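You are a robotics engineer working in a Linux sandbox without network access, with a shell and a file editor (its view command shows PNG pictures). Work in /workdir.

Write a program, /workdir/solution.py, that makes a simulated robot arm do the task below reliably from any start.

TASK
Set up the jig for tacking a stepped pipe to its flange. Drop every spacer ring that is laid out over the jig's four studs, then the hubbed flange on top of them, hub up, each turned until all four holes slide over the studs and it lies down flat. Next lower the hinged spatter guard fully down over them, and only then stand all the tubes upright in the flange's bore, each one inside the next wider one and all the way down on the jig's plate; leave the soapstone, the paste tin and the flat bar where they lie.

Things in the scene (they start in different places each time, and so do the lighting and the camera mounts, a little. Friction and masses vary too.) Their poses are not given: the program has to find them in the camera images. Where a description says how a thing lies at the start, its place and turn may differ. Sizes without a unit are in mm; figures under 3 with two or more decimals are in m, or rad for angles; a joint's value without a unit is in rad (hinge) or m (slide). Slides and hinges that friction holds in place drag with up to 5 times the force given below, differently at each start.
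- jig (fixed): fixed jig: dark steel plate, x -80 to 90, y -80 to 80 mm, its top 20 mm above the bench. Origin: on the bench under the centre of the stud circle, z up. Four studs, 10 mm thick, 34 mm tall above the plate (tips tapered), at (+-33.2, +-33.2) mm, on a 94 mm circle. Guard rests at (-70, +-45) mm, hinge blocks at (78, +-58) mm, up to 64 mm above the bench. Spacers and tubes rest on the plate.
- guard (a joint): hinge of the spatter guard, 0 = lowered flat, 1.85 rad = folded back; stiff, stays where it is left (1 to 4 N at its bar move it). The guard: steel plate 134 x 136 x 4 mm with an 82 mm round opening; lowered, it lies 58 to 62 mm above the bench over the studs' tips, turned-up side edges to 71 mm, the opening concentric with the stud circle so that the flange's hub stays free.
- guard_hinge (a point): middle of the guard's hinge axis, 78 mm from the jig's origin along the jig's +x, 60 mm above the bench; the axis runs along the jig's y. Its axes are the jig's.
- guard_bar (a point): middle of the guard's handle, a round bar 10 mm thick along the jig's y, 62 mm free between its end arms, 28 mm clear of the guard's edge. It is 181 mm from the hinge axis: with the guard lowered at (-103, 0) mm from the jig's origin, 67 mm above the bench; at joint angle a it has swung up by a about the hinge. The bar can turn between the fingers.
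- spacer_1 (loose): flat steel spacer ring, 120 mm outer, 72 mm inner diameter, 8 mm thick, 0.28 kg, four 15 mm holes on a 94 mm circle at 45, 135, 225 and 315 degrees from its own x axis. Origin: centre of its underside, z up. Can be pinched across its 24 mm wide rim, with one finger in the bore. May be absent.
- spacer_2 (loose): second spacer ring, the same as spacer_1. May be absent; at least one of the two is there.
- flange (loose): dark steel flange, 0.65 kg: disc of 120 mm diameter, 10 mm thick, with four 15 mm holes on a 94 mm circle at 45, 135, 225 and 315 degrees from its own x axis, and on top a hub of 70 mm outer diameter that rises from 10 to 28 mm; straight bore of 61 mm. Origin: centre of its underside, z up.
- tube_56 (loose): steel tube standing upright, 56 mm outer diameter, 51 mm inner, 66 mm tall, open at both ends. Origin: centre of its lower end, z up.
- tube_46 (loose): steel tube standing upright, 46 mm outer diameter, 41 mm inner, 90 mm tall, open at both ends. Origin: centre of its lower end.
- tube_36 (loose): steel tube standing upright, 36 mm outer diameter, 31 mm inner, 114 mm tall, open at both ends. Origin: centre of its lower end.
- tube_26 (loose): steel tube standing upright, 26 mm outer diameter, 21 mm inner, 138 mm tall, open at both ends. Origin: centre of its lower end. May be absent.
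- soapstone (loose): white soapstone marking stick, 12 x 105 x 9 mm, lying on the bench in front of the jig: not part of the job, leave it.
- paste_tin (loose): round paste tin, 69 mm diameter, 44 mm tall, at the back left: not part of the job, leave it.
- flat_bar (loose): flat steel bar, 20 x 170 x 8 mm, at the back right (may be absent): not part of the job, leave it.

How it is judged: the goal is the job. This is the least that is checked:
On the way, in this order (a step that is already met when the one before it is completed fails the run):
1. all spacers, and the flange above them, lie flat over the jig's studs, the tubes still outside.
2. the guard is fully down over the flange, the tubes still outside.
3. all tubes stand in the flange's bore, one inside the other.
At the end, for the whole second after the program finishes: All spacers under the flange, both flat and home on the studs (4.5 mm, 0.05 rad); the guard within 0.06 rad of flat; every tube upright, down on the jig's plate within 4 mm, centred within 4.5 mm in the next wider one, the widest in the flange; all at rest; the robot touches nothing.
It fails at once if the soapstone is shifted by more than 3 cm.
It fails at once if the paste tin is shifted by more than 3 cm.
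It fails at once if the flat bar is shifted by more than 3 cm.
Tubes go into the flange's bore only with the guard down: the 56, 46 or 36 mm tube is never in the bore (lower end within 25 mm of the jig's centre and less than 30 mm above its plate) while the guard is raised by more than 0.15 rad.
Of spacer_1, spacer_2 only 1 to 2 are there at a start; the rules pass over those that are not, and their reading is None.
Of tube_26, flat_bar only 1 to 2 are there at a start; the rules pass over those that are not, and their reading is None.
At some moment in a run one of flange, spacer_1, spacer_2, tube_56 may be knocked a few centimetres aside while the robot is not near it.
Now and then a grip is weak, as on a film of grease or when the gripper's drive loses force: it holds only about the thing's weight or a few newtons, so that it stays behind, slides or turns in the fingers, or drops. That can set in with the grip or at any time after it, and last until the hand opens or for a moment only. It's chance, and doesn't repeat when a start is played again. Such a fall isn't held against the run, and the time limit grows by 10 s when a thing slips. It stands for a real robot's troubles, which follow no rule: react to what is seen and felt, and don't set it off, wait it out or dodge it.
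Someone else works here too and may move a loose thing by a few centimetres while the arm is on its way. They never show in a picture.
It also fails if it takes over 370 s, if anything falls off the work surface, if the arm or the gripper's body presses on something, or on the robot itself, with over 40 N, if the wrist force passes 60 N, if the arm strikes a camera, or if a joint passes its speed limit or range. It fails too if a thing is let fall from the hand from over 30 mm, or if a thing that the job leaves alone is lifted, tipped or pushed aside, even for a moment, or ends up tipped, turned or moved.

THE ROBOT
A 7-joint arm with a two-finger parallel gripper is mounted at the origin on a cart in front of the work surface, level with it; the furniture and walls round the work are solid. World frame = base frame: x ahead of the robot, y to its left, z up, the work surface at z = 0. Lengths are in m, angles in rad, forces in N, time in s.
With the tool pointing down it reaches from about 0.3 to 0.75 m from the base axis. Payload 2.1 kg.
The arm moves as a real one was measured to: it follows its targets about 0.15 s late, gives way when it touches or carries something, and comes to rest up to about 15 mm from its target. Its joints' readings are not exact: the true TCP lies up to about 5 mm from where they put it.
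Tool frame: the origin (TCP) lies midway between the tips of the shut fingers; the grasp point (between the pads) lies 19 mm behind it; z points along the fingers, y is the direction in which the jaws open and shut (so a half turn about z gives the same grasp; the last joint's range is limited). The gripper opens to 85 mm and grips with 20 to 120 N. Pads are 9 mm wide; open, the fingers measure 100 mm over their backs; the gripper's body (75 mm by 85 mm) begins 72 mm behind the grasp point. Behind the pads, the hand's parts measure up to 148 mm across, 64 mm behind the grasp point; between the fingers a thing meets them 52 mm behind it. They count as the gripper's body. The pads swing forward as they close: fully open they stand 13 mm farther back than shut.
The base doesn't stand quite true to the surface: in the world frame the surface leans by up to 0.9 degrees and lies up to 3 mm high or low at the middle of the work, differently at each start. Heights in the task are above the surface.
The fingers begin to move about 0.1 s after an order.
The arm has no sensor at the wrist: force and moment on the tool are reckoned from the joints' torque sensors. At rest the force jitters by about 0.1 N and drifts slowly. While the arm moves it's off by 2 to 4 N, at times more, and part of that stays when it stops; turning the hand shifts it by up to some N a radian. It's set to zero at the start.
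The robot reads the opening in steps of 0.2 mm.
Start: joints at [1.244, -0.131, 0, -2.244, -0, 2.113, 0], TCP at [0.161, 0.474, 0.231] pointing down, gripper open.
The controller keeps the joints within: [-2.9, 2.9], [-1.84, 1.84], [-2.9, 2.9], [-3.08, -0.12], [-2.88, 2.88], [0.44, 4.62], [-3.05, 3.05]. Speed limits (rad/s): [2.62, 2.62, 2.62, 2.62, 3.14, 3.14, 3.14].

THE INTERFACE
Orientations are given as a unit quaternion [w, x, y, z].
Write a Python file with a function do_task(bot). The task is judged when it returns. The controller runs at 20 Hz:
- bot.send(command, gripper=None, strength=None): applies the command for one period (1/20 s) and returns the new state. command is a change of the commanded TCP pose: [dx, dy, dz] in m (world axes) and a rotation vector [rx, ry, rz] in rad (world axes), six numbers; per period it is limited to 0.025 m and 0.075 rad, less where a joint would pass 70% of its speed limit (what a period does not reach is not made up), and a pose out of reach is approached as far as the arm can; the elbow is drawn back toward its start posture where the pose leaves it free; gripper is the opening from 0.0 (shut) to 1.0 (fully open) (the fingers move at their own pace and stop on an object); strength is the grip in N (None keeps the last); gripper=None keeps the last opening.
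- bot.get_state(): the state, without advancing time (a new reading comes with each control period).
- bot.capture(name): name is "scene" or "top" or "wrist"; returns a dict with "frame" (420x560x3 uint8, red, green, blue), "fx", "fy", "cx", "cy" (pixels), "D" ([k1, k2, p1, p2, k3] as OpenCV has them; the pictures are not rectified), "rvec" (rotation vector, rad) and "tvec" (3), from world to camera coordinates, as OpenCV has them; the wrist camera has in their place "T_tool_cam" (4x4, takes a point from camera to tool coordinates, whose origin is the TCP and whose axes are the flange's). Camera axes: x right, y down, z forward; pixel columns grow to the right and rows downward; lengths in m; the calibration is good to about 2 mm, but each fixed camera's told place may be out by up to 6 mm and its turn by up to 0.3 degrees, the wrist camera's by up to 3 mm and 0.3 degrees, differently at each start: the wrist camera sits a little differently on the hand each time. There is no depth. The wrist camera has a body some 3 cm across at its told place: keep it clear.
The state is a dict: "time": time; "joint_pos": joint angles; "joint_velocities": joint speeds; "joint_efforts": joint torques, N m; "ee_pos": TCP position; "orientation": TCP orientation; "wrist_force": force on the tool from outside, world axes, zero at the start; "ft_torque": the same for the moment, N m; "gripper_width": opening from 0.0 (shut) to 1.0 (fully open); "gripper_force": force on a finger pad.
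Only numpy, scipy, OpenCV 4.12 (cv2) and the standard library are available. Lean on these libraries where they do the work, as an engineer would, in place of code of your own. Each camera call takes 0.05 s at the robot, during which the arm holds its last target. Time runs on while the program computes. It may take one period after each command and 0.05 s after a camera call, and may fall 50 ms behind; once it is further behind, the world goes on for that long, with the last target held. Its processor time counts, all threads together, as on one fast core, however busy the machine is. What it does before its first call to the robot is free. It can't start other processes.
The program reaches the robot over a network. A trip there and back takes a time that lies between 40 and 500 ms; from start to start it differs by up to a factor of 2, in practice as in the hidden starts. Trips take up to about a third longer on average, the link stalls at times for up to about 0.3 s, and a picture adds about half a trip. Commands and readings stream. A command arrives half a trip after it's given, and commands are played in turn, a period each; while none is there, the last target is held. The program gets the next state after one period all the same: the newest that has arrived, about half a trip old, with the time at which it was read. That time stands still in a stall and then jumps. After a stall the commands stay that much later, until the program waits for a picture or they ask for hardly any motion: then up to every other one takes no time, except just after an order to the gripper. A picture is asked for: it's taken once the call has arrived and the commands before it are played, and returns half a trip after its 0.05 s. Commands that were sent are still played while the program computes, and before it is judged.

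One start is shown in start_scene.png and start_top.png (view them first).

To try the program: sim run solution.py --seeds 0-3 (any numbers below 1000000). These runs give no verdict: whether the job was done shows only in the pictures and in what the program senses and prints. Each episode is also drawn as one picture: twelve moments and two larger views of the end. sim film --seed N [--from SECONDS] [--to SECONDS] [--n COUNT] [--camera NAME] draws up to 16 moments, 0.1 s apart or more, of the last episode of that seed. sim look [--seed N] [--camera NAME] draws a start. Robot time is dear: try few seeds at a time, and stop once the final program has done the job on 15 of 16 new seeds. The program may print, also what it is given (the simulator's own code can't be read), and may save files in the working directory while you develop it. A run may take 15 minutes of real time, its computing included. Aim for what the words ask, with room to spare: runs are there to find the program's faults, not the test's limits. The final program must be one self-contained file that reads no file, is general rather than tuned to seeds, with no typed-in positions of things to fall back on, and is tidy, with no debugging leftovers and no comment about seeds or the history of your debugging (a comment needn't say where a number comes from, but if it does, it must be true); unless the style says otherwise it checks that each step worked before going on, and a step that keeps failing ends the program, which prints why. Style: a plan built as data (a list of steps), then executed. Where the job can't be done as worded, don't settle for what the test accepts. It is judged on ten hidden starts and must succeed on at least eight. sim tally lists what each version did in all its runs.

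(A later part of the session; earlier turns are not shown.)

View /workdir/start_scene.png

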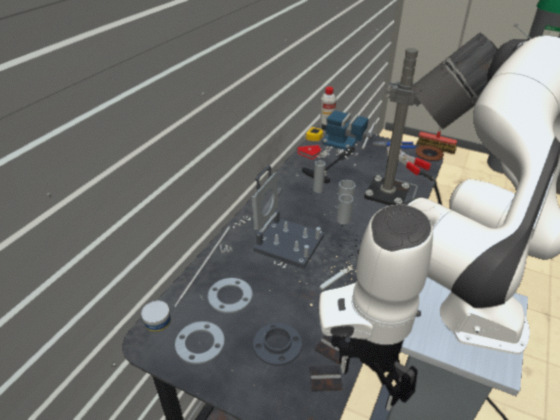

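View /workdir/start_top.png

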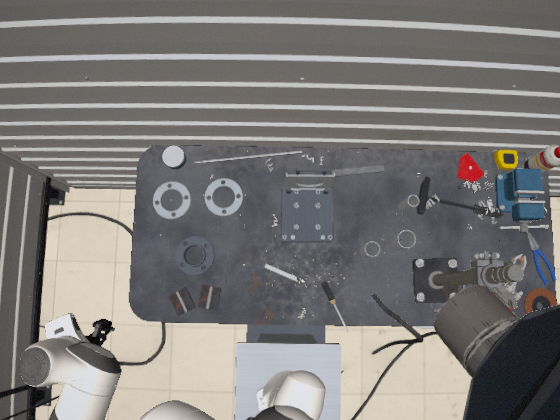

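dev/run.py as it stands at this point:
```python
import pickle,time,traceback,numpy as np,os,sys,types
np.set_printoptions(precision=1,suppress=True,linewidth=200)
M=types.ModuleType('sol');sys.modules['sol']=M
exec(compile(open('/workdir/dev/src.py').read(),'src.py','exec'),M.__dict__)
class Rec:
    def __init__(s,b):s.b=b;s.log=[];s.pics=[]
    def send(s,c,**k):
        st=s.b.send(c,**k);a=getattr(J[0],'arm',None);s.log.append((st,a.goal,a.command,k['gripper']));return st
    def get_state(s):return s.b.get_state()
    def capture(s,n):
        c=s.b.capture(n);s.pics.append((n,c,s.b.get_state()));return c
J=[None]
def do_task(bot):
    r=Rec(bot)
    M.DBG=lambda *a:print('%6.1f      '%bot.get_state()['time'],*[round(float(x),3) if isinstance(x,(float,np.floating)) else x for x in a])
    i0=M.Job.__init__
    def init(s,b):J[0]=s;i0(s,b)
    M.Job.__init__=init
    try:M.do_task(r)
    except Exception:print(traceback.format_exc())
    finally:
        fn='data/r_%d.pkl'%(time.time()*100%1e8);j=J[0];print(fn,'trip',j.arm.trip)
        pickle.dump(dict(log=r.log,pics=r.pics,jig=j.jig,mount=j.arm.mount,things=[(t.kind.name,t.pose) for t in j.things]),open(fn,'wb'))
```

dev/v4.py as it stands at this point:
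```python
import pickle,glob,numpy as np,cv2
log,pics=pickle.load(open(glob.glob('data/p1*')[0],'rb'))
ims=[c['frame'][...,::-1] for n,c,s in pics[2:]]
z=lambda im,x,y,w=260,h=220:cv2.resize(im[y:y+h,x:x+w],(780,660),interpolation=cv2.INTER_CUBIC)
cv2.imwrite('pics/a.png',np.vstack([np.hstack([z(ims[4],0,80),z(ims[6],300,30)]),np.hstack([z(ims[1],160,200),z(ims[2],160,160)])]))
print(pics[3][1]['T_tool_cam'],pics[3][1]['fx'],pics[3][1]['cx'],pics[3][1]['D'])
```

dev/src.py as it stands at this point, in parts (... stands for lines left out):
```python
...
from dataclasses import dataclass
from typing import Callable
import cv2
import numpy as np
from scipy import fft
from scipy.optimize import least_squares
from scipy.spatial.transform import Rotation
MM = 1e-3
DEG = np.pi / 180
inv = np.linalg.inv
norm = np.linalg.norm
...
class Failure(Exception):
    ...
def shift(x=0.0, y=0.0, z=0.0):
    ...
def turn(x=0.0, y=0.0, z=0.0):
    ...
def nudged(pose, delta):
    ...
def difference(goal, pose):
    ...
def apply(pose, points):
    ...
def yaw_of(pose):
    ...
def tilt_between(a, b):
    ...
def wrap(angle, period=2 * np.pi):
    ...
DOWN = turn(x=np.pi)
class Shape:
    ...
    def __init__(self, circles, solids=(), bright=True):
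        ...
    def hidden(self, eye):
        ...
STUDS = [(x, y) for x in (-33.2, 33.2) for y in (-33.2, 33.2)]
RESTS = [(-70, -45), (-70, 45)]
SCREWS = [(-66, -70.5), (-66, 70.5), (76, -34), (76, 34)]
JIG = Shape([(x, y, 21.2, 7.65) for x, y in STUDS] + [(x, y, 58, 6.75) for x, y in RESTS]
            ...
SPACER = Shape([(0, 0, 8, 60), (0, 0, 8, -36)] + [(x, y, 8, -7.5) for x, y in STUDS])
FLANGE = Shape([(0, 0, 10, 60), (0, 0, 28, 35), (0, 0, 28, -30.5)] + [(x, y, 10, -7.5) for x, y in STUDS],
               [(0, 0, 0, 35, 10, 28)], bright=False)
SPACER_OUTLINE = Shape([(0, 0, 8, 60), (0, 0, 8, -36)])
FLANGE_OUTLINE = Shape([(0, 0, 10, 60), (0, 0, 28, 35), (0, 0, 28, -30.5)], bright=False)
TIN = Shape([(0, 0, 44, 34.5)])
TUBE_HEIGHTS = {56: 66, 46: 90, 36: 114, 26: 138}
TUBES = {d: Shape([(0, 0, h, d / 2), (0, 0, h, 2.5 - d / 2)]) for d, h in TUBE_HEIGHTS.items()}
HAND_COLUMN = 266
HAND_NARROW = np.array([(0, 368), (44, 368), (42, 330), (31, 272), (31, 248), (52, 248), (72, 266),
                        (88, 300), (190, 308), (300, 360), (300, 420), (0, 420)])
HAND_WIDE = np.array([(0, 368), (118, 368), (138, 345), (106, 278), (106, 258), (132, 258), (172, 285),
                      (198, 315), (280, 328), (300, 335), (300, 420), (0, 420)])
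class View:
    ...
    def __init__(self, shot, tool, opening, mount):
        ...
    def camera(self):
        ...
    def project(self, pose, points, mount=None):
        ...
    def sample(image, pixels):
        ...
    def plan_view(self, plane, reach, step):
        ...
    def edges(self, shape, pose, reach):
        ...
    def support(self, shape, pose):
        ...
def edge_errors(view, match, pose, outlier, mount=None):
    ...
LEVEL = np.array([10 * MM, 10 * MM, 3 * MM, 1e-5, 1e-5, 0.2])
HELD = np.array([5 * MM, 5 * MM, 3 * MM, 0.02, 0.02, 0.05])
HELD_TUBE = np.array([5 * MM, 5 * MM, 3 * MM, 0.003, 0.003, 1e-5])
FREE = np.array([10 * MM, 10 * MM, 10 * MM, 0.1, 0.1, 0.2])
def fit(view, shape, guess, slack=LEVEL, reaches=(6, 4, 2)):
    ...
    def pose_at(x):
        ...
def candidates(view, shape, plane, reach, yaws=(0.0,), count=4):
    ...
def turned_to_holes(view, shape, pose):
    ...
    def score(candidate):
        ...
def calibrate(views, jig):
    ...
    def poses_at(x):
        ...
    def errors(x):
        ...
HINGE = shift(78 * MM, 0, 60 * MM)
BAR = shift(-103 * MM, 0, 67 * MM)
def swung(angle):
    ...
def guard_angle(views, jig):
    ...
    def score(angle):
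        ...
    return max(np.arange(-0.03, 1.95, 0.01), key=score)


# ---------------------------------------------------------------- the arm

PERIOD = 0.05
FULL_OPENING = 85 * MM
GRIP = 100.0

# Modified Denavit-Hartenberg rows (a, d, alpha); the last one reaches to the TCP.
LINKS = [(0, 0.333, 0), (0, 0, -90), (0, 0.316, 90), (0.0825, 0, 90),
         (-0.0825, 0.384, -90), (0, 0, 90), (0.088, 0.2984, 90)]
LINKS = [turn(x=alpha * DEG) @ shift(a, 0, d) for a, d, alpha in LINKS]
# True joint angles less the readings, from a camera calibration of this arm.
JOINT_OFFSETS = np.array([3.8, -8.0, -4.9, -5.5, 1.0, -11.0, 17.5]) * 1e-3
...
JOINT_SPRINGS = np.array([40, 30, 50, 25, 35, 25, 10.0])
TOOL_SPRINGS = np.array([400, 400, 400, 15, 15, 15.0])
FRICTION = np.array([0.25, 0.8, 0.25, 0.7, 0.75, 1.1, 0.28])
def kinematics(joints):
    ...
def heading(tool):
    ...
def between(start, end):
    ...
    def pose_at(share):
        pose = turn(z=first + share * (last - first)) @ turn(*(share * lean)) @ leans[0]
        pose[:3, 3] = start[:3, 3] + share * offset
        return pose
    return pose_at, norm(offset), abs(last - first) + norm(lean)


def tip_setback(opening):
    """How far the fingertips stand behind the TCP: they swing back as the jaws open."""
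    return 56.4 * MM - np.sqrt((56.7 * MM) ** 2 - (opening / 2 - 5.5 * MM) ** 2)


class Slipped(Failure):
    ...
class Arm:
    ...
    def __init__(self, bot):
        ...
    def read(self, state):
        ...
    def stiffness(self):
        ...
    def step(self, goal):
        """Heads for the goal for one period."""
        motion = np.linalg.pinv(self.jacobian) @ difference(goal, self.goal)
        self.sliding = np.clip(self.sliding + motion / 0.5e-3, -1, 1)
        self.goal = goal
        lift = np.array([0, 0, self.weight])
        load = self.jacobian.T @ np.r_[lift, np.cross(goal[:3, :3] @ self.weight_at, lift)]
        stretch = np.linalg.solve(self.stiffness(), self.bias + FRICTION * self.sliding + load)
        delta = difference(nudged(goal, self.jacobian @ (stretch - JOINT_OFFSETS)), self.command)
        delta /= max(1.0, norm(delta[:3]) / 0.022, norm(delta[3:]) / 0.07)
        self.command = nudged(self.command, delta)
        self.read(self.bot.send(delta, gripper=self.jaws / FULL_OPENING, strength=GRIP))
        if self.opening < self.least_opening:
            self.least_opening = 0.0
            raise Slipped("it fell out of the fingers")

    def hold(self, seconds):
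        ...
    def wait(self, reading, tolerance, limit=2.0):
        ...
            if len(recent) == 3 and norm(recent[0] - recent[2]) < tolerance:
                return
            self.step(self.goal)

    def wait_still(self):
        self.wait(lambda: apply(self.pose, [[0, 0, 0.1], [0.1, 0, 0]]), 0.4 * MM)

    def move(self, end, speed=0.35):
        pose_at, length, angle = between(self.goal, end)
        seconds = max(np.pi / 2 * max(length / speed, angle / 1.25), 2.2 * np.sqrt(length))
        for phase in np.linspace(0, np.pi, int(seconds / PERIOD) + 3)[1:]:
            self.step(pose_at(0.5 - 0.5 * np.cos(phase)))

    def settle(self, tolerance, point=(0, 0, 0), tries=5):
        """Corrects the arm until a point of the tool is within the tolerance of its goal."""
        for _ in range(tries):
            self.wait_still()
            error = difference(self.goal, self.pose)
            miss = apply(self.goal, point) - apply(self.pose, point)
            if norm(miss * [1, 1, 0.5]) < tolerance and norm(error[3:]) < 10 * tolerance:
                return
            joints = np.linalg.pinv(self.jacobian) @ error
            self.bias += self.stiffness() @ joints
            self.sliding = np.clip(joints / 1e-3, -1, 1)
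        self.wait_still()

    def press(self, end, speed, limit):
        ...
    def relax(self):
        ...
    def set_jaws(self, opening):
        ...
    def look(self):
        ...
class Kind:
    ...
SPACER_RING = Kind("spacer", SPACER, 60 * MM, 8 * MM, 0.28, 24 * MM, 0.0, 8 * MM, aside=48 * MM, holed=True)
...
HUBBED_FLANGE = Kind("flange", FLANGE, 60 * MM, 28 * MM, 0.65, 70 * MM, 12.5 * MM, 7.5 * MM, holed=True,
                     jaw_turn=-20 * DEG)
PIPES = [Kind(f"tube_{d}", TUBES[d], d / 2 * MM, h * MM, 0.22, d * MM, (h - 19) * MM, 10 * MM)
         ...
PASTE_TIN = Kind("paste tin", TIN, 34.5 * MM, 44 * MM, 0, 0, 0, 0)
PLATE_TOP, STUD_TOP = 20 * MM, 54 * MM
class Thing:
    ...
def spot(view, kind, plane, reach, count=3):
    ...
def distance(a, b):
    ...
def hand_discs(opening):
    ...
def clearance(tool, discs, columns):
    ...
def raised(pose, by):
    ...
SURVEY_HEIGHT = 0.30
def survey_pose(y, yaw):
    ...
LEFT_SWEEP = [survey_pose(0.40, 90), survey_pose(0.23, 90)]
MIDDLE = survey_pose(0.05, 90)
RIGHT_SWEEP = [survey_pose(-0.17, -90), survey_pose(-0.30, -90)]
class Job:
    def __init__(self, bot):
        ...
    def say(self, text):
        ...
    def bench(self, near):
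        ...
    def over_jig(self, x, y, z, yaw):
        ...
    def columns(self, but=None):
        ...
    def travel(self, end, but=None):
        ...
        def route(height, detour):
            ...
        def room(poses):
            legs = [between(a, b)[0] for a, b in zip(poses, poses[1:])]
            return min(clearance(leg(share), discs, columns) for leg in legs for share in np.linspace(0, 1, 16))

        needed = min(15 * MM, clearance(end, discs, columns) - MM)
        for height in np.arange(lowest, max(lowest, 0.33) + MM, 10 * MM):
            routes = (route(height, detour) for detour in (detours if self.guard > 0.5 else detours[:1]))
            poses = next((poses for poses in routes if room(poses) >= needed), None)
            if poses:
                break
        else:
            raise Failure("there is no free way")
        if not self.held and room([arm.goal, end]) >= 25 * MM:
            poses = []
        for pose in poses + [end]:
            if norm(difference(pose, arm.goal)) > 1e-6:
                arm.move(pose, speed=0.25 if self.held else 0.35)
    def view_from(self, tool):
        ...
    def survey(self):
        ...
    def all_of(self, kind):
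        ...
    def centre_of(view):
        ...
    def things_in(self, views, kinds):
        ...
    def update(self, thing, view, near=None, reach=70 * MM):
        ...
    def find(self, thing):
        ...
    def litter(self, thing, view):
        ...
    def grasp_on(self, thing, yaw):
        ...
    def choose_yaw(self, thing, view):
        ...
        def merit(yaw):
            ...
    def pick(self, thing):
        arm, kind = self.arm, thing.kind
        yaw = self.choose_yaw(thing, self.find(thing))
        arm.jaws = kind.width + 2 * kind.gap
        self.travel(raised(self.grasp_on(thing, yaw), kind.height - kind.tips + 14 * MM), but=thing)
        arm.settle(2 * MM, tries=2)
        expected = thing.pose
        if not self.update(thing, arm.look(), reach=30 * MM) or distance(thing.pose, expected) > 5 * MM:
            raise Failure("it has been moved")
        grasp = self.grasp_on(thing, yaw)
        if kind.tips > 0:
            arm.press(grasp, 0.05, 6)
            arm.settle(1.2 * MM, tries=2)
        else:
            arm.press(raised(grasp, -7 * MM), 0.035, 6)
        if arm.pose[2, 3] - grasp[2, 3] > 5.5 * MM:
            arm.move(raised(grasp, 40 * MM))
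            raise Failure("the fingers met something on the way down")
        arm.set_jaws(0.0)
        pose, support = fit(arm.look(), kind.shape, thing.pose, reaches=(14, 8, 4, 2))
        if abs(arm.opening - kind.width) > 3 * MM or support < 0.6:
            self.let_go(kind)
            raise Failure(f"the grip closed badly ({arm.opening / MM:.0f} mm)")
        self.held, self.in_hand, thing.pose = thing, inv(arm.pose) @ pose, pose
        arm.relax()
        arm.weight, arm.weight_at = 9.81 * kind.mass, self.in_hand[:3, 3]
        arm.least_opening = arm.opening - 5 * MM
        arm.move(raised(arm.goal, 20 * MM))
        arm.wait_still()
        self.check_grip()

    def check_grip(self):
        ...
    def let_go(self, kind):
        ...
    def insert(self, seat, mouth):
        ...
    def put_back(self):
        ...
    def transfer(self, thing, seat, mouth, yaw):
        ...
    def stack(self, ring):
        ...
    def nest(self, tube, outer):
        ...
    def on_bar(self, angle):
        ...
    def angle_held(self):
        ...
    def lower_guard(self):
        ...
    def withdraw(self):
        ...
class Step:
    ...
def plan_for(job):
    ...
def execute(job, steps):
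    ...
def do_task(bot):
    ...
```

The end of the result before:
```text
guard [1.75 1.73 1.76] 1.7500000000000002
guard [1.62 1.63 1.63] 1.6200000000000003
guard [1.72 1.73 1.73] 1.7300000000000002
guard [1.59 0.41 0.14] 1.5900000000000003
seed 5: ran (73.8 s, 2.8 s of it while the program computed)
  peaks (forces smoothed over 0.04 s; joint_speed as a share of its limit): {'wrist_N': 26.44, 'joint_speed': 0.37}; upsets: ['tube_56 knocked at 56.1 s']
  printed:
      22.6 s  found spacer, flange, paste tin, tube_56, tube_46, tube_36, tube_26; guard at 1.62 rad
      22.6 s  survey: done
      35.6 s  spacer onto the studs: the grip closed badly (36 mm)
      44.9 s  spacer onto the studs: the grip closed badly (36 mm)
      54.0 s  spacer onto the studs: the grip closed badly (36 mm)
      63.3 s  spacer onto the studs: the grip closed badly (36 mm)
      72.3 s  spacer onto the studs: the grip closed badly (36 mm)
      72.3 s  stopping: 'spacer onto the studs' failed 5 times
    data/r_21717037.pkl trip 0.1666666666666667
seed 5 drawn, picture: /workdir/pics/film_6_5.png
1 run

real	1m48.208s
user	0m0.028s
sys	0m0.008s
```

```bash
cd /workdir; cat > dev/sh.py <<'E'
import pickle,sys,numpy as np,cv2
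np.set_printoptions(precision=1,suppress=True,linewidth=200)
exec(open('dev/src.py').read())
d=pickle.load(open(sys.argv[1],'rb'));a,b=float(sys.argv[2]),float(sys.argv[3])
ims=[]
for n,c,s in d['pics']:
    if a<=s['time']<=b:
        im=c['frame'][...,::-1].copy();cv2.putText(im,'%.1f'%s['time'],(5,20),0,.7,(0,0,255),2);ims.append(im)
ims=ims[:12]
if ims:
    while len(ims)%3:ims.append(ims[0]*0)
    cv2.imwrite('pics/a.png',np.vstack([np.hstack(ims[i:i+3]) for i in range(0,len(ims),3)]))
if len(sys.argv)>4:
    for s,g,c,j in d['log'][::int(sys.argv[4])]:
        if a<=s['time']<=b:
            p=kinematics(s['joint_pos']+JOINT_OFFSETS)[0]
            print('%.2f'%s['time'],g[:3,3]*1e3,difference(p,g)*1e3,s['wrist_force'],'%.1f %.1f %.0f'%(j*85,s['gripper_width']*85,s['gripper_force']))
E
python3 dev/sh.py data/r_21717037.pkl 25 36 2
```

View /workdir/pics/a.png

```text
25.04 [491.2   5.8 228.7] [   8.9  -83.5   18.4   -4.3   16.6 -478.9] [ 4.4 -2.9  0.8] 85.0 84.9 0
25.15 [488.8  30.7 222.9] [   8.3  -83.5   18.1   -8.3   14.1 -474.3] [ 3.4 -4.4  0.6] 85.0 84.9 0
25.25 [486.5  55.3 217.1] [   8.   -85.5   18.1   -8.4   10.9 -477.5] [ 2.8 -4.   0.1] 85.0 84.9 0
25.36 [484.2  79.8 211.4] [   7.3  -84.2   17.5   -7.2    8.4 -467.7] [ 3.7 -1.7  0.3] 85.0 84.9 0
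25.45 [481.9 103.7 205.8] [   7.1  -85.3   17.8   -7.1    6.4 -474.1] [ 3.3 -2.5  0.3] 85.0 84.9 0
25.56 [479.7 127.2 200.4] [   6.2  -81.5   17.4   -7.2    3.4 -457.2] [ 2.8 -2.5  0.2] 85.0 84.9 0
25.62 [477.6 149.8 195.1] [   6.   -87.9   19.5   -7.5    0.9 -487.9] [ 2.4 -1.6  1.2] 85.0 84.9 0
25.75 [475.5 171.6 190. ] [   3.2  -80.5   19.7   -7.4   -5.4 -446.1] [ 2.  -1.4  0.3] 85.0 84.9 0
25.82 [473.6 192.4 185.1] [   2.5  -84.2   21.4   -7.1   -8.2 -460.1] [ 2.  -1.9  1.3] 85.0 84.9 0
25.93 [471.7 212.1 180.6] [   2.1  -80.    18.4   -5.8   -9.  -432.9] [ 2.4 -1.2  1.6] 85.0 84.9 0
26.03 [470.  230.5 176.3] [   1.5  -76.7   14.6   -3.9   -7.9 -412.9] [ 2.  -1.4  0.1] 85.0 84.9 0
26.15 [468.4 247.5 172.3] [   1.   -68.4   11.8   -0.5   -6.9 -373. ] [ 1.2 -2.1 -0.3] 85.0 84.9 0
26.26 [466.9 263.  168.7] [   1.6  -61.2   12.5    3.3   -4.9 -341. ] [ 1.4 -1.1 -0.6] 85.0 84.9 0
26.36 [465.6 277.  165.4] [   2.5  -55.3   13.3    7.1   -1.7 -315.8] [ 1.8 -0.9  1.2] 85.0 84.9 0
26.43 [464.4 289.2 162.6] [   2.5  -55.    13.6    8.4    1.4 -316.5] [ 2.4 -1.7  0.3] 85.0 84.9 0
26.54 [463.5 299.8 160.1] [   1.2  -45.7   10.7    3.1    1.7 -267.8] [ 1.5 -0.8  0.6] 85.0 84.9 0
26.62 [462.6 308.4 158.1] [   0.7  -42.7    9.5    1.1    1.4 -251.9] [ 0.4 -0.6 -0. ] 85.0 84.9 0
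26.76 [462.  315.3 156.5] [  -0.2  -30.9    6.4    0.3    0.9 -188.4] [ 0.4 -0.8  0.3] 85.0 84.9 0
26.84 [461.5 320.2 155.3] [  -0.2  -26.9    5.4    0.3    0.9 -163.3] [ 0.  -1.   0.3] 85.0 84.9 0
26.94 [461.2 323.1 154.7] [  -0.6  -20.3    3.9    0.7    1.3 -126.5] [ 0.4 -1.2  0.3] 85.0 84.9 0
27.06 [461.2 324.1 154.4] [ -1.4 -11.7   1.9   1.5   2.1 -82.4] [ 1.6 -2.5 -0.4] 85.0 84.9 0
27.16 [461.2 324.1 154.4] [ -2.1  -5.4   0.4   2.2   3.  -50.2] [ 1.7 -1.8 -0.3] 85.0 84.9 0
27.26 [461.2 324.1 154.4] [ -2.4  -1.   -0.6   3.    3.6 -27.3] [-0.2 -2.5  0.3] 85.0 84.9 0
27.35 [461.2 324.1 154.4] [ -2.3   1.   -1.2   3.5   3.8 -14.8] [-0.2 -2.3  0.5] 85.0 84.9 0
27.44 [461.2 324.1 154.4] [-1.8  1.2 -1.4  3.   3.5 -9.1] [-0.5 -2.   0.4] 85.0 84.9 0
27.55 [461.2 324.1 154.4] [-1.1  0.5 -1.4  2.1  2.5 -6.1] [-0.5 -1.8  0.5] 85.0 84.9 0
27.66 [461.2 324.1 154.4] [-0.8  0.2 -1.4  1.1  1.8 -4.5] [-0.6 -1.6  0.5] 85.0 84.9 0
28.23 [460.8 324.  153.5] [-0.1  0.1 -0.7 -2.8 -0.6 -0.5] [-0.6 -1.5  0.3] 40.0 84.9 0
28.32 [458.  322.9 145.8] [ 2.7  1.1  7.  -2.8 -0.8 10.7] [-0.5 -1.5  0.1] 40.0 84.9 0
28.42 [452.7 321.  131.4] [ 8.   3.  21.3 -3.  -1.  31.5] [-0.6 -1.4  0.3] 40.0 84.9 0
28.52 [445.6 318.4 112.1] [14.9  5.7 40.5 -3.2 -1.3 60.2] [-0.2 -1.6  0.8] 40.0 80.3 0
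28.62 [437.5 315.4  90. ] [20.7  8.2 59.  -4.5 -0.6 91.2] [ 0.1 -0.1  2. ] 40.0 65.4 0
28.73 [429.4 312.4  68. ] [ 23.5   8.9  70.1  -6.3   1.9 110.5] [ 0.5 -0.2  3.2] 40.0 49.3 0
28.80 [422.3 309.8  48.7] [ 25.4   9.4  76.9  -6.9   4.8 123.5] [ 0.4 -1.4  1.1] 40.0 40.3 0
28.92 [417.1 307.9  34.3] [ 20.7   7.9  65.5  -6.6  10.5 112.4] [0.1 0.2 1. ] 40.0 40.0 0
29.02 [414.2 306.8  26.6] [13.8  5.6 47.2 -6.4 13.9 90.3] [ 0.3 -0.3  0.6] 40.0 40.0 0
29.12 [413.9 306.7  25.7] [ 6.8  2.9 27.9 -6.6 14.3 64.2] [ 0.6 -0.5  0. ] 40.0 40.0 0
29.20 [413.9 306.7  25.7] [ 1.4  0.8 12.7 -6.2 13.2 42.1] [ 1.1 -1.4  0.8] 40.0 40.0 0
29.28 [413.9 306.7  25.7] [-2.2 -0.5  1.6 -4.9 11.3 24.4] [ 1.  -0.3  0.7] 40.0 40.0 0
29.39 [413.9 306.7  25.7] [-3.9 -1.  -5.3 -2.4  7.6 10.7] [-0.3 -1.   0.2] 40.0 40.0 0
29.50 [413.9 306.7  25.7] [-2.7 -0.4 -5.4 -0.1  2.8  6. ] [-0.2 -1.1  1. ] 40.0 40.0 0
29.62 [413.9 306.7  25.7] [-1.9 -0.5 -5.3  0.4  0.5  5. ] [-0.7 -1.3  0.8] 40.0 40.0 0
29.72 [413.9 306.7  25.7] [-1.6 -0.7 -5.3 -0.  -0.3  4.9] [-0.9 -1.3  0.9] 40.0 40.0 0
29.82 [413.9 306.7  25.7] [-1.5 -0.7 -5.4 -0.7 -0.9  5.2] [-1.2 -1.4  0.9] 40.0 40.0 0
29.92 [413.9 306.7  25.7] [-1.4 -0.8 -5.4 -1.3 -1.3  5.6] [-1.2 -1.4  0.9] 40.0 40.0 0
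30.02 [413.9 306.7  25.7] [-1.4 -0.9 -5.4 -2.  -1.9  5.7] [-1.  -1.5  1.1] 40.0 40.0 0
30.12 [413.9 306.7  25.7] [ 0.9  0.2 -3.3 -0.2 -3.7  2.9] [-1.3 -1.7 -1.3] 40.0 40.0 0
30.22 [413.9 306.7  25.7] [ 5.9  2.6  3.6  2.7 -4.8 -4.7] [ 0.7 -1.6 -0.4] 40.0 40.0 0
30.31 [413.9 306.7  25.7] [ 7.9  3.3  8.3  2.8 -4.1 -8.5] [ 0.7  0.1 -0.1] 40.0 40.0 0
30.42 [413.9 306.7  25.7] [ 7.1  2.8  9.   1.4 -1.2 -9.9] [ 1.1 -0.2 -1. ] 40.0 40.0 0
30.52 [413.9 306.7  25.7] [  6.6   2.5   8.8   0.5   0.8 -11. ] [ 1.5  0.2 -0.3] 40.0 40.0 0
30.62 [413.9 306.7  25.7] [  6.5   2.4   8.8   0.6   1.2 -12.3] [ 1.6  0.1 -0.2] 40.0 40.0 0
30.72 [413.9 306.7  25.7] [  6.5   2.4   8.7   0.7   1.5 -13.3] [ 1.5  0.2 -0.3] 40.0 40.0 0
30.78 [413.9 306.7  25.7] [  6.5   2.4   8.7   0.7   1.6 -13.9] [ 1.5  0.3 -0.4] 40.0 40.0 0
30.92 [413.9 306.7  25.7] [  6.1   2.3   8.5   0.2   2.  -14.6] [3.  0.7 0.9] 40.0 40.0 0
31.00 [413.9 306.7  25.7] [ 0.3 -0.   3.3 -2.3  4.8 -6.7] [2.6 0.4 0.7] 40.0 40.0 0
31.12 [413.9 306.7  25.7] [-9.3 -3.  -6.3 -3.4  6.3  2. ] [ 0.1 -0.8  0.1] 40.0 40.0 0
31.23 [413.9 306.7  25.7] [-9.8 -3.  -7.8 -1.3  2.3  4.6] [ 0.6 -0.3  1.4] 40.0 40.0 0
31.30 [413.9 306.7  25.7] [-8.6 -3.  -7.6  0.2 -0.7  5.2] [-0.1 -0.9  1.5] 40.0 40.0 0
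31.42 [413.9 306.7  25.7] [-7.7 -3.6 -7.5  0.4 -2.1  5.9] [-0.2 -0.4  0.8] 40.0 40.0 0
31.52 [413.9 306.7  25.7] [-7.5 -3.6 -7.5  0.3 -2.5  6.9] [-0.2 -0.6  0.8] 40.0 40.0 0
32.02 [413.9 306.7  22.3] [-7.4 -3.7 -4.1 -1.2 -3.7  8.7] [-0.3 -0.7  0.8] 40.0 40.0 0
32.12 [413.8 306.7  18.9] [-7.4 -3.7 -0.8 -1.2 -3.7  8.8] [-0.3 -0.7  0.8] 40.0 40.0 0
32.22 [413.8 306.7  15.5] [-7.4 -3.8  2.6 -1.3 -3.7  9. ] [-0.2 -0.7  0.9] 40.0 40.0 0
32.30 [413.8 306.8  12.2] [-7.4 -3.9  5.9 -2.1 -4.1  9.4] [-0.3 -0.8  0.8] 40.0 40.0 0
32.41 [413.7 306.8   8.8] [-7.3 -3.9  8.4 -3.7 -3.7 10.2] [-0.4 -1.1  1.2] 40.0 40.0 0
32.52 [413.7 306.8   5.4] [-7.1 -3.7  8.4 -5.1 -2.4 10.5] [-0.1 -1.2  2. ] 40.0 40.0 0
32.62 [413.7 306.8   2. ] [-7.  -3.8  7.9 -5.8 -1.4 10.5] [ 0.  -1.3  1.8] 40.0 40.0 0
32.71 [413.6 306.8  -1.4] [-6.9 -3.8  8.  -6.  -1.  10.5] [ 0.1 -1.1  1.4] 40.0 40.0 0
32.82 [413.6 306.9  -3. ] [-6.6 -3.6  7.1 -5.9 -1.3 10.4] [-6.4 -5.2 10.6] 40.0 40.0 4
32.88 [413.6 306.9  -3. ] [-6.6 -3.7  7.1 -6.1 -1.4 10.5] [-5.5 -5.6 13.2] 40.0 40.0 6
33.02 [413.6 306.9  -3. ] [-6.7 -3.7  7.  -6.6 -1.5 11. ] [-4.7 -5.3 14.6] 40.0 40.0 7
33.09 [413.6 306.9  -3. ] [-6.7 -3.7  7.  -6.8 -1.6 11.1] [-4.5 -5.1 15. ] 40.0 40.0 7
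33.22 [413.6 306.9  -3. ] [-6.8 -3.7  7.  -7.1 -1.8 11.5] [-4.4 -5.2 15.4] 40.0 40.0 7
33.32 [413.6 306.9  -3. ] [-6.7 -3.7  7.  -7.3 -2.  11.5] [-4.4 -5.1 15.7] 0.0 40.0 8
33.40 [413.6 306.9  -3. ] [-6.7 -3.7  7.  -7.5 -2.1 11.6] [-4.6 -5.1 15.9] 0.0 40.0 8
33.49 [413.6 306.9  -3. ] [-6.7 -3.7  7.  -7.7 -2.2 11.8] [-4.5 -5.1 16. ] 0.0 40.0 8
33.62 [413.6 306.9  -3. ] [-6.2 -3.2  8.1 -6.6 -4.3 11.7] [-5.4 -6.  21.3] 0.0 28.0 11
33.73 [413.6 306.9  -3. ] [-6.2 -3.   9.  -6.  -5.6 11.9] [-3.7 -7.2 19. ] 0.0 18.3 98
33.83 [413.6 306.9  -3. ] [-6.1 -3.   9.1 -6.  -5.7 11.9] [-4.8 -5.9 19.7] 0.0 18.3 99
34.27 [407.4 303.9   6. ] [ 0.1 -0.   0.1  0.  -0.2 -0.1] [-4.8 -5.7 20.2] 36.0 18.3 99
34.37 [407.4 303.9   6. ] [ 0.1 -0.   0.  -0.  -0.2  0. ] [-4.8 -5.7 20.2] 36.0 18.3 99
34.47 [407.4 303.9   6. ] [ 0.2  0.   0.2  0.1 -0.4 -0.1] [-3.3 -4.9 14. ] 36.0 18.3 97
34.58 [407.4 303.9   6. ] [-1.4 -1.1 -0.9 -1.8  2.  -0. ] [ 2.  -1.3  0.4] 36.0 32.9 0
34.67 [407.4 303.9   6. ] [-1.9 -1.6 -1.3 -2.2  2.6 -0.1] [ 2.3 -0.3  2.1] 36.0 35.9 1
34.78 [407.4 303.9   6.6] [-1.9 -1.6 -2.  -2.3  2.6 -0.2] [ 2.2 -0.8  2. ] 36.0 35.9 1
34.87 [407.4 303.9  11.6] [-1.9 -1.6 -6.9 -2.3  2.6 -0.2] [ 2.3 -0.8  2.2] 36.0 35.9 1
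34.98 [407.4 303.9  20.9] [ -1.9  -1.6 -16.2  -2.2   2.5  -0. ] [ 2.3 -0.8  2.3] 36.0 35.9 1
35.08 [407.4 303.9  33.2] [ -1.8  -1.6 -28.4  -2.1   2.3  -0.2] [ 0.8 -0.9  0.2] 36.0 35.9 0
35.18 [407.4 303.9  46.9] [ -1.6  -1.3 -40.7  -0.3   0.7   0.6] [ 0.7 -1.2 -1.4] 36.0 35.9 0
35.27 [407.4 303.9  60.2] [ -0.6  -0.6 -49.9   2.4  -1.9   1.3] [ 0.6 -1.6 -2.4] 36.0 35.9 0
35.37 [407.4 303.9  71.2] [  0.6   0.1 -51.5   4.1  -4.4   1.6] [ 0.3 -0.9 -1.9] 36.0 35.9 0
35.48 [407.4 303.9  78.5] [  1.7   0.4 -43.5   4.8  -6.7   1.3] [ 0.2 -0.3 -0.5] 36.0 35.9 0
35.58 [407.4 303.9  81. ] [  1.9   0.2 -30.2   4.8  -8.2   1.2] [ 0.1 -0.4  0. ] 36.0 35.9 0
35.64 [409.8 304.6  84.2] [ -0.6  -1.  -23.3   4.3  -8.9  -6.6] [ 1.  -1.3 -0.3] 85.0 35.9 0
35.76 [416.4 306.8  93.1] [ -8.1  -4.1 -18.5   2.8  -9.2 -28.2] [-0.2 -0.1 -0.5] 85.0 35.9 0
35.87 [426.3 310.  106.3] [-18.8  -8.1 -24.7   0.9  -9.  -59.8] [-0.1 -0.5 -0.3] 85.0 35.9 0
35.97 [437.5 313.6 121.5] [-30.2 -11.9 -38.3  -1.5  -8.1 -93.7] [ 0.2  0.1 -1.8] 85.0 46.9 0
```

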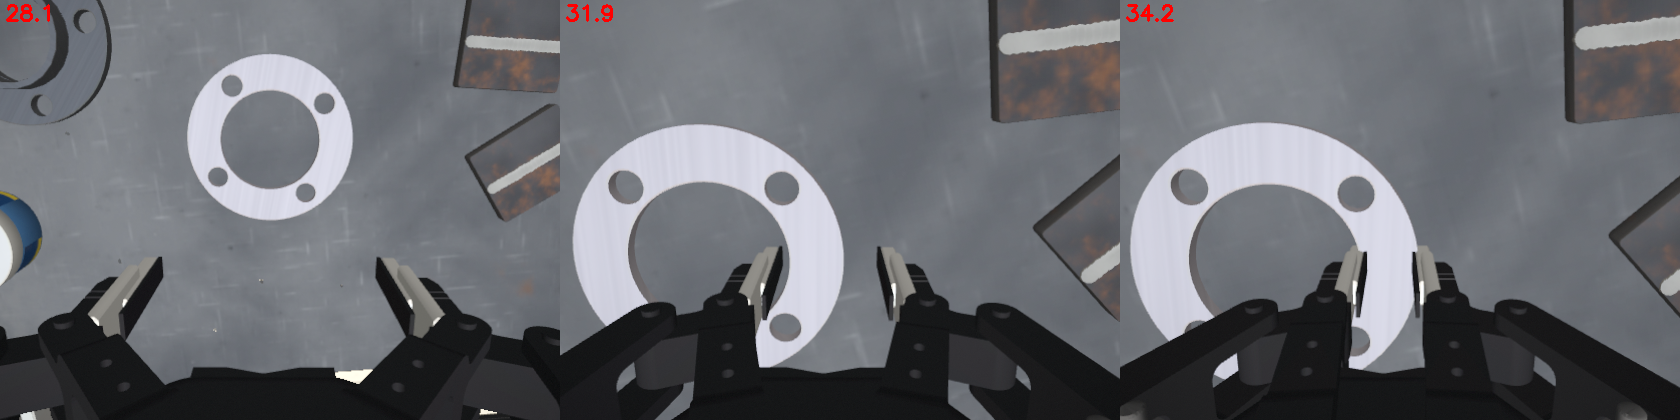

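```bash
cd /workdir; cat > dev/tau.py <<'E'
import pickle,sys,numpy as np,cv2
exec(open('dev/src.py').read())
np.set_printoptions(precision=2,suppress=True,linewidth=200)
d=pickle.load(open(sys.argv[1],'rb'));a,b=float(sys.argv[2]),float(sys.argv[3])
L=d['log'];q0=None
for i,(s,g,c,j) in enumerate(L):
    if a<=s['time']<=b and i%int(sys.argv[4])==0:
        p,J=kinematics(s['joint_pos']);K=np.diag(JOINT_SPRINGS)+J.T*TOOL_SPRINGS@J
        q0=s['joint_pos'] if q0 is None else q0
        e=difference(L[i-4][2],p)
        print('%.2f'%s['time'],'tau',K@np.linalg.pinv(J)@e,'q',np.round((s['joint_pos']-q0)*1e3,1),'e',np.round(e*1e3,1))
E
python3 dev/tau.py data/r_21717037.pkl 29.6 32.8 1
```

```text
29.62 tau [ 0.18 -1.39 -0.68  1.02 -0.55  1.31  0.36] q [0. 0. 0. 0. 0. 0. 0.] e [  2.6   1.2   2.3   4.2 -22.2  -8.2]
29.68 tau [ 0.21 -1.37 -0.61  0.98 -0.5   1.29  0.35] q [ 1.7 -0.1 -1.8  0.  -0.   0.2  0. ] e [  2.4   1.3   2.3   4.5 -21.6  -8.2]
29.72 tau [ 0.22 -1.38 -0.56  0.98 -0.48  1.29  0.35] q [ 2.8 -0.  -3.  -0.   0.   0.4  0.1] e [  2.3   1.4   2.3   4.8 -21.4  -8.1]
29.76 tau [ 0.24 -1.38 -0.52  0.98 -0.46  1.28  0.35] q [ 4.  -0.1 -4.2 -0.  -0.   0.5  0.1] e [  2.2   1.5   2.4   5.  -21.2  -8.1]
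29.82 tau [ 0.22 -1.39 -0.5   0.98 -0.42  1.28  0.34] q [ 6.2 -0.  -6.2  0.   0.   0.6  0. ] e [  2.2   1.5   2.4   5.4 -20.8  -8.4]
29.88 tau [ 0.21 -1.4  -0.48  0.99 -0.38  1.28  0.34] q [ 7.8 -0.1 -7.7 -0.  -0.   0.6  0. ] e [  2.2   1.5   2.4   5.8 -20.6  -8.6]
29.92 tau [ 0.21 -1.39 -0.46  0.97 -0.36  1.27  0.34] q [ 9.2 -0.  -9.   0.1 -0.   0.6  0. ] e [  2.1   1.5   2.4   6.  -20.3  -8.7]
29.97 tau [ 0.22 -1.4  -0.42  0.98 -0.33  1.28  0.34] q [ 10.9  -0.  -10.7   0.    0.    0.7  -0. ] e [  2.1   1.6   2.5   6.4 -20.1  -8.8]
30.02 tau [-0.6  -4.61  0.17  3.66  1.3  -0.91  0.44] q [ 12.5  -0.  -12.2   0.    0.    0.8   0. ] e [  2.7   2.3  17.3  -2.4  17.9 -26.3]
30.07 tau [-0.58 -4.56  0.21  3.6   1.33 -0.93  0.43] q [ 14.   -0.1 -13.7   0.3   0.1   0.8   0.1] e [  2.5   2.3  17.2  -2.2  18.4 -26.3]
30.12 tau [-0.43 -3.79  0.29  2.61  1.22 -1.21  0.39] q [ 14.1  -1.1 -14.4   5.8   2.5  -3.3   0. ] e [  0.4   1.2  15.2  -4.1  19.8 -23.5]
30.17 tau [-0.21 -2.76  0.39  1.37  1.05 -1.44  0.34] q [ 14.1  -3.2 -15.2  13.3   5.9 -11.7   0.1] e [ -2.    0.   12.2  -5.6  20.3 -19.6]
30.22 tau [ 0.03 -1.47  0.52 -0.06  0.91 -1.68  0.28] q [ 14.1  -6.9 -16.1  21.7   9.1 -22.3   0.1] e [ -4.7  -1.2   8.3  -6.8  21.  -15.8]
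30.26 tau [ 0.17 -0.63  0.6  -0.89  0.84 -1.77  0.25] q [ 14.1 -10.2 -16.5  26.3  10.9 -29.9   0.1] e [ -6.1  -1.8   5.6  -7.1  21.1 -13.8]
30.31 tau [ 0.28 -0.05  0.66 -1.35  0.77 -1.73  0.22] q [ 14.1 -13.5 -16.9  28.8  12.5 -36.5   0.1] e [ -6.7  -1.9   3.6  -6.8  20.3 -12.1]
30.36 tau [ 0.29  0.11  0.65 -1.38  0.73 -1.62  0.21] q [ 14.1 -15.5 -16.9  29.   13.6 -40.    0.1] e [ -6.4  -1.7   2.8  -6.1  19.1 -11.2]
30.42 tau [ 0.28  0.02  0.64 -1.25  0.71 -1.48  0.19] q [ 14.1 -15.9 -16.9  29.   14.3 -42.1   0.1] e [ -6.   -1.5   2.9  -5.1  17.6 -10.6]
30.47 tau [ 0.29 -0.09  0.66 -1.13  0.71 -1.37  0.18] q [ 14.2 -15.9 -17.1  29.   14.9 -43.5   0.1] e [ -5.8  -1.3   3.1  -4.2  16.4 -10. ]
30.52 tau [ 0.29 -0.15  0.66 -1.08  0.69 -1.32  0.16] q [ 14.7 -15.8 -17.5  29.   15.5 -44.1   0.1] e [-5.6 -1.2  3.2 -3.8 15.7 -9.5]
30.57 tau [ 0.3  -0.18  0.68 -1.06  0.67 -1.29  0.15] q [ 15.5 -15.8 -18.3  29.   16.4 -44.4   0.1] e [-5.6 -1.2  3.2 -3.6 15.3 -8.8]
30.62 tau [ 0.31 -0.19  0.69 -1.06  0.66 -1.29  0.14] q [ 16.2 -15.8 -19.1  29.   17.  -44.4   0.1] e [-5.6 -1.2  3.2 -3.6 15.2 -8.2]
30.68 tau [ 0.31 -0.2   0.69 -1.05  0.64 -1.28  0.12] q [ 17.5 -15.8 -20.3  29.   17.8 -44.5   0. ] e [-5.5 -1.2  3.3 -3.6 15.  -7.7]
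30.72 tau [ 0.32 -0.21  0.7  -1.04  0.64 -1.28  0.11] q [ 18.4 -15.8 -21.2  29.   18.4 -44.5   0.1] e [-5.6 -1.2  3.3 -3.6 15.  -7.2]
30.75 tau [ 0.32 -0.2   0.71 -1.05  0.63 -1.28  0.11] q [ 19.2 -15.9 -22.   29.   18.8 -44.4   0.1] e [-5.6 -1.2  3.3 -3.6 15.  -6.9]
30.78 tau [ 0.33 -0.22  0.73 -1.03  0.63 -1.27  0.1 ] q [ 20.  -15.8 -22.8  29.   19.2 -44.5   0. ] e [-5.5 -1.1  3.3 -3.5 14.9 -6.6]
30.85 tau [ 1.54  4.22  1.31 -5.87 -1.13  0.56 -0.72] q [ 21.7 -15.8 -24.3  29.   20.  -44.5   0.1] e [-10.7  -3.5 -15.1   6.2 -22.2  38. ]
30.92 tau [ 1.51  4.12  1.3  -5.73 -1.13  0.62 -0.72] q [ 23.5 -15.8 -25.8  28.4  20.5 -44.4   0.1] e [-10.4  -3.4 -14.9   6.7 -22.6  38.1]
30.98 tau [ 1.24  3.02  1.01 -4.15 -1.05  1.04 -0.62] q [ 26.7 -15.7 -27.5  18.8  20.5 -37.6  -3.1] e [ -6.9  -1.9 -11.9   8.7 -24.7  33.2]
31.00 tau [ 1.02  2.23  0.77 -3.01 -1.02  1.26 -0.56] q [ 28.8 -15.3 -28.3  11.2  20.6 -30.5  -4.7] e [ -4.5  -1.   -9.7   9.3 -25.4  30.2]
31.06 tau [ 0.49  0.26  0.22 -0.34 -0.97  1.75 -0.47] q [ 33.8 -13.4 -30.   -6.5  20.5 -12.9  -6.5] e [  1.3   0.9  -4.   10.6 -27.   24.9]
31.12 tau [ 0.07 -1.09 -0.21  1.41 -0.93  1.97 -0.42] q [ 38.  -11.3 -31.7 -18.6  20.5   1.5  -7. ] e [  5.1   1.9  -0.   10.5 -26.9  21.6]
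31.16 tau [-0.07 -1.51 -0.35  1.94 -0.89  1.95 -0.4 ] q [ 40.3 -10.4 -33.1 -23.1  20.5   8.1  -7.4] e [  6.2   2.1   1.4   9.9 -25.8  20.2]
31.23 tau [-0.08 -1.42 -0.31  1.79 -0.81  1.72 -0.39] q [ 42.6 -10.3 -35.3 -24.5  20.6  12.8  -8.6] e [  5.6   1.8   1.5   8.6 -22.8  19. ]
31.25 tau [-0.05 -1.31 -0.25  1.63 -0.77  1.6  -0.38] q [ 43.2 -10.3 -36.1 -24.4  20.6  14.3  -9.1] e [  5.1   1.7   1.4   8.  -21.4  18.7]
31.30 tau [ 0.07 -1.2  -0.07  1.43 -0.69  1.46 -0.38] q [ 43.7 -10.3 -37.6 -24.5  20.6  16.2 -10.4] e [  4.2   1.8   1.3   7.7 -19.4  18.4]
31.37 tau [ 0.23 -1.15  0.15  1.31 -0.62  1.37 -0.37] q [ 44.2 -10.3 -39.3 -24.5  20.5  17.3 -11.8] e [  3.5   2.1   1.3   7.8 -18.2  18.1]
31.42 tau [ 0.3  -1.14  0.24  1.28 -0.58  1.35 -0.36] q [ 44.6 -10.3 -40.2 -24.5  20.5  17.6 -12.7] e [  3.2   2.4   1.4   7.9 -17.8  17.7]
31.46 tau [ 0.32 -1.12  0.26  1.25 -0.57  1.34 -0.35] q [ 45.  -10.3 -40.8 -24.5  20.6  17.7 -13.3] e [  3.1   2.4   1.4   7.9 -17.6  17.2]
31.52 tau [ 0.31 -1.13  0.26  1.25 -0.55  1.33 -0.34] q [ 45.8 -10.3 -41.5 -24.5  20.6  17.8 -13.7] e [  3.    2.4   1.4   8.  -17.5  16.7]
31.98 tau [ 0.24 -1.13  0.3   1.25 -0.4   1.33 -0.33] q [ 53.3 -10.3 -48.3 -24.5  20.5  17.9 -14.4] e [  3.    2.4   1.4   9.4 -16.3  15. ]
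32.02 tau [ 0.25 -1.14  0.32  1.26 -0.4   1.33 -0.33] q [ 53.4 -10.3 -48.4 -24.5  20.5  18.  -14.4] e [  3.    2.5   1.4   9.4 -16.3  15. ]
32.06 tau [ 0.24 -1.16  0.3   1.28 -0.4   1.34 -0.32] q [ 53.6 -10.3 -48.5 -24.5  20.6  17.9 -14.4] e [  3.1   2.4   1.5   9.4 -16.5  14.9]
32.12 tau [ 0.25 -1.14  0.31  1.26 -0.4   1.33 -0.32] q [ 53.6 -10.3 -48.6 -24.5  20.6  17.9 -14.5] e [  3.    2.5   1.4   9.3 -16.4  15. ]
32.17 tau [ 0.31 -0.68  0.06  1.35 -0.4   1.36 -0.07] q [ 53.7 -10.3 -48.6 -24.5  20.5  17.9 -14.4] e [  3.7   3.1  -0.3   7.2 -16.    6.3]
32.22 tau [ 0.38 -0.2  -0.16  1.42 -0.38  1.39  0.18] q [ 54.2 -10.2 -49.1 -24.4  20.5  18.  -14.5] e [  4.2   3.9  -2.1   5.2 -15.6  -2.3]
32.27 tau [ 0.36  0.27 -0.28  1.5  -0.38  1.43  0.24] q [ 55.9 -10.3 -50.7 -24.5  20.5  17.9 -14.5] e [  5.    4.4  -3.8   4.2 -14.5  -4.7]
32.30 tau [ 0.34  0.71 -0.31  1.62 -0.38  1.48  0.25] q [ 57.5 -10.2 -52.1 -24.5  20.5  17.9 -14.4] e [  5.9   4.9  -5.5   3.7 -13.3  -5. ]
32.38 tau [ 0.32  1.04 -0.29  1.61 -0.32  1.54  0.25] q [ 61.2  -9.1 -55.4 -24.   20.6  18.  -14.5] e [  6.3   5.3  -6.8   4.3 -12.8  -5.5]
32.41 tau [ 0.31  1.35 -0.29  1.45 -0.31  1.6   0.25] q [ 62.6  -7.6 -56.8 -23.2  20.5  18.1 -14.5] e [  6.2   5.3  -8.    5.  -13.1  -5.8]
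32.48 tau [ 0.3   1.35 -0.28  1.38 -0.28  1.65  0.25] q [ 64.9  -2.8 -58.9 -21.2  20.6  19.7 -14.4] e [  6.1   5.2  -8.1   5.9 -13.9  -5.9]
32.52 tau [ 0.3   1.34 -0.29  1.33 -0.27  1.67  0.25] q [ 66.3   2.  -60.2 -19.7  20.6  22.4 -14.5] e [  6.    5.1  -8.1   6.3 -14.4  -6. ]
32.56 tau [ 0.31  1.42 -0.29  1.29 -0.27  1.71  0.25] q [ 67.    5.5 -61.  -19.   20.5  24.5 -14.5] e [  6.    5.1  -8.4   6.7 -14.8  -6.1]
32.62 tau [ 0.32  1.14 -0.27  1.4  -0.26  1.72  0.25] q [ 68.3  12.5 -62.4 -17.5  20.5  29.3 -14.5] e [  5.9   5.1  -7.5   7.  -15.4  -6. ]
32.66 tau [ 0.34  1.24 -0.27  1.34 -0.27  1.74  0.25] q [ 68.8  15.9 -63.  -16.9  20.5  32.  -14.5] e [  5.8   5.1  -7.9   7.1 -15.6  -5.9]
32.71 tau [ 0.35  1.17 -0.27  1.35 -0.27  1.74  0.25] q [ 69.6  20.9 -63.9 -16.1  20.6  35.9 -14.5] e [  5.8   5.   -7.7   7.2 -15.9  -5.9]
32.76 tau [ 0.36  1.09 -0.27  1.4  -0.26  1.76  0.24] q [ 70.5  25.8 -64.8 -15.4  20.5  39.8 -14.5] e [  5.8   5.1  -7.4   7.5 -16.2  -5.9]
```

```bash
cd /workdir; python3 - <<'E'
s=open('dev/src.py').read()
def R(a,b):
    global s
    assert s.count(a)==1,(a,s.count(a));s=s.replace(a,b)
R("GRIP = 100.0","GRIP = 80.0")
R("np.clip(self.sliding + motion / 0.5e-3, -1, 1)","np.clip(self.sliding + np.clip(motion / 0.5e-3, -0.5, 0.5), -1, 1)")
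R('''        seconds = max(np.pi / 2 * max(length / speed, angle / 1.25), 2.2 * np.sqrt(length))
        for phase in np.linspace(0, np.pi, int(seconds / PERIOD) + 3)[1:]:
            self.step(pose_at(0.5 - 0.5 * np.cos(phase)))
''','''        for share in smooth_ramp(max(1.875 * max(length / speed, angle / 1.3), 2.2 * length ** 0.33)):
            self.step(pose_at(share))
''')
R('''            self.bias += self.stiffness() @ joints
            self.sliding = np.clip(joints / 1e-3, -1, 1)
        self.wait_still()
''','''            pull, push = self.stiffness() @ joints, np.clip(joints / 1.5e-3, -1, 1) - self.sliding
            for share in np.diff(smooth_ramp(0.6), prepend=0):
                self.bias += share * pull
                self.sliding += share * push
                self.step(self.goal)
        self.wait_still()
        DBG('   settle end', difference(self.pose, self.goal) * 1e3)
''')
R('''            if norm(miss *''','''            DBG('   settle', -miss * 1e3, -error[3:] * 1e3)
            if norm(miss *''')
R('''def tip_setback''','''def smooth_ramp(seconds):
    """Shares up to 1, one per period, with the least jerk."""
    t = np.linspace(0, 1, int(seconds / PERIOD) + 2)[1:]
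    return t ** 3 * (10 - 15 * t + 6 * t ** 2)


def tip_setback''')
R("def move(self, end, speed=0.35)","def move(self, end, speed=0.4)")
R("speed=0.25 if self.held else 0.35","speed=0.3 if self.held else 0.4")
R('''        if abs(arm.opening - kind.width) > 3 * MM or support < 0.6:
            self.let_go(kind)
            raise Failure(f"the grip closed badly ({arm.opening / MM:.0f} mm)")''','''        DBG('closed', arm.opening * 1e3, support, difference(pose, thing.pose) * 1e3, arm.force)
        if not -9 * MM < arm.opening - kind.width < 3 * MM or support < 0.6:
            self.let_go(kind)
            raise Failure("the grip closed badly")''')
open('dev/src.py','w').write(s)
E
time sim run dev/run.py --seeds 5
```

```text
seed 5: ran (139.25 s, 2.37 s of it while the program computed)
  peaks (forces smoothed over 0.04 s; joint_speed as a share of its limit): {'wrist_N': 24.49, 'joint_speed': 0.39}; upsets: ['tube_56 knocked at 56.1 s']
  printed:
      25.8 s  found spacer, flange, paste tin, tube_56, tube_46, tube_36, tube_26; guard at 1.62 rad
      25.8 s  survey: done
      33.4          settle [-1.7 -0.8 -3.4] [-0.4 -0.1  4.7]
      34.6          settle [6.2 2.1 4.7] [  1.1  -0.4 -11.3]
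      36.0          settle end [-5.  -2.1 -3.  -0.9 -4.7  8. ]
      39.1       closed 19.379 1.0 [ -5.    1.   -0.1   0.1   0.3 -25.2] [-5.2 -5.2 18.6]
      40.7       grip [-0.1  0.   0.3  4.4 -4.9  0.9] 1.0 [ 3.  47.9  2.3] [5.3 6.3 0. ]
      44.6       grip [ 0.1 -0.   0.   0.2  1.5 -0.2] 0.982 [ 2.9 47.9  2.6] [9.8 1.4 0. ]
      45.7          settle [-8.1  0.5 -3.3] [2.6 1.4 1.2]
      46.9          settle [5.5 3.9 4.7] [-0.9  1.9  7.6]
      48.2          settle [-3.2 -4.4 -3.6] [ 1.9 -3.8 -8.3]
      49.4          settle [3.4 4.9 4.9] [-0.1  3.   8.8]
      50.6          settle [-5.  -4.9 -5.1] [-1.6 -0.8 -7.8]
      51.8          settle end [4.7 2.6 5.6 1.8 0.3 4.2]
      51.8       hover [4.7 2.8 5.6 1.8 0.3 4.2]
      53.7       seat [-0.9  0.2  0.  -2.1 -1.   1.9] [-2.  -1.4  8.1]
      56.3       placed [-1.2  0.7 -0.3 -0.  -0.1  5.7] 0.843
      56.3 s  spacer onto the studs: done
      61.8          settle [ 0.4  0.6 -2.4] [-0.1 -1.5  9.1]
      64.2          settle [ 1.2  1.5 -1.2] [7.5 2.4 2.6]
      65.3          settle [ 1.   1.6 -0.4] [-10.3  -7.3   3.9]
      66.5          settle end [ 2.5 -3.2  2.9 -1.2 -4.  -8.2]
      67.5       closed 65.359 1.037 [ 0.1 -3.7 -0.1 -0.  -0.1  3.8] [ 1.6 -1.   1.9]
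      69.1       grip [ -0.4  -0.   -0.2   0.8 -14.6  -1. ] 1.063 [-0.9 -0.   9.6] [-0.4  0.4 -0. ]
      73.3       grip [-0.1  0.  -0.2  3.2 -2.  -0.7] 0.982 [-1.2 -0.   9.4] [  0.4 -14.2  -0. ]
      74.3          settle [-3.3  2.1  4. ] [15.7 -1.5 -8.5]
      75.6          settle [ 2.9 -1.1  1.6] [-18.2  -3.    9.3]
      76.9          settle [-0.3 -4.4 -0.6] [-0.4  2.6 -4.7]
      78.0          settle [-0.  4.  0.] [ 5.  -0.6  4.7]
      79.0          settle [3.3 1.3 2.4] [ 1.2 -6.7  0.7]
      80.1          settle end [-0.6 -1.2  0.3 -0.3  3.5 -2.7]
      80.1       hover [-0.7 -1.2  0.3 -0.3  3.5 -2.7]
      81.6       seat [-1.9 -1.1  3.4  1.5 -7.7 -2.3] [ 4.   1.3 -3.4]
      83.9       placed [-1.6 -0.7 -1.  -0.  -0.   2.3] 0.826
      83.9 s  flange onto the studs: done
      87.8          settle [-2.9 -1.5 -9.5] [-2.9 16.2  2. ]
      88.8          settle [ 2.1 -1.4  2.6] [-1.4 -5.  -2.1]
      89.9          settle end [-0.  -1.5 -0.6 -1.3  0.9 -2.3]
      92.2       bar 0.006 1.615
      96.4       guard 1.61
      96.4 s  guard down: it is still up by 1.61 rad
      98.3          settle [-2.1  1.8 -4.4] [ 1.1  7.4 -0. ]
      99.3          settle [ 4.1 -1.9  6. ] [  1.  -11.1  -5.8]
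     100.4          settle end [-1.5 -0.2 -2.6  0.5  4.3 -1.6]
     102.7       bar 0.006 1.598
     106.8       guard 1.6
     106.8 s  guard down: it is still up by 1.60 rad
     108.5          settle [-4.2  2.1 -5.9] [ 0.1 11.1  6.2]
     109.6          settle [2.8 0.5 4.5] [ 0.9 -8.   1.2]
     110.7          settle end [-1.2  0.6 -1.5  1.5  2.7 -0.5]
     112.9       bar 0.006 1.591
     117.1       guard 1.59
     117.1 s  guard down: it is still up by 1.59 rad
     118.8          settle [-3.  -0.5 -4.3] [-0.8  8.1 -1.6]
     119.8          settle [ 2.8 -3.   4.4] [-0.7 -7.8 -5.5]
     120.9          settle end [-1.1 -1.2 -1.6 -0.9  3.  -2.5]
     123.1       bar 0.006 1.58
     127.4       guard 1.58
     127.4 s  guard down: it is still up by 1.58 rad
     129.2          settle [-2.5  2.7 -4.7] [-1.   8.1  5.9]
     130.2          settle [ 3.9 -2.3  6.3] [ -1.1 -11.4  -1.8]
     131.3          settle end [-2.  -0.2 -2.6 -1.   4.6  1.3]
     133.6       bar 0.006 1.567
     137.8       guard 1.56
     137.8 s  guard down: it is still up by 1.56 rad
     137.8 s  stopping: 'guard down' failed 5 times
    data/r_21742536.pkl trip 0.1666666666666667
seed 5 drawn, picture: /workdir/pics/film_7_5.png
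1 run

real	3m10.170s
user	0m0.036s
sys	0m0.079s
```

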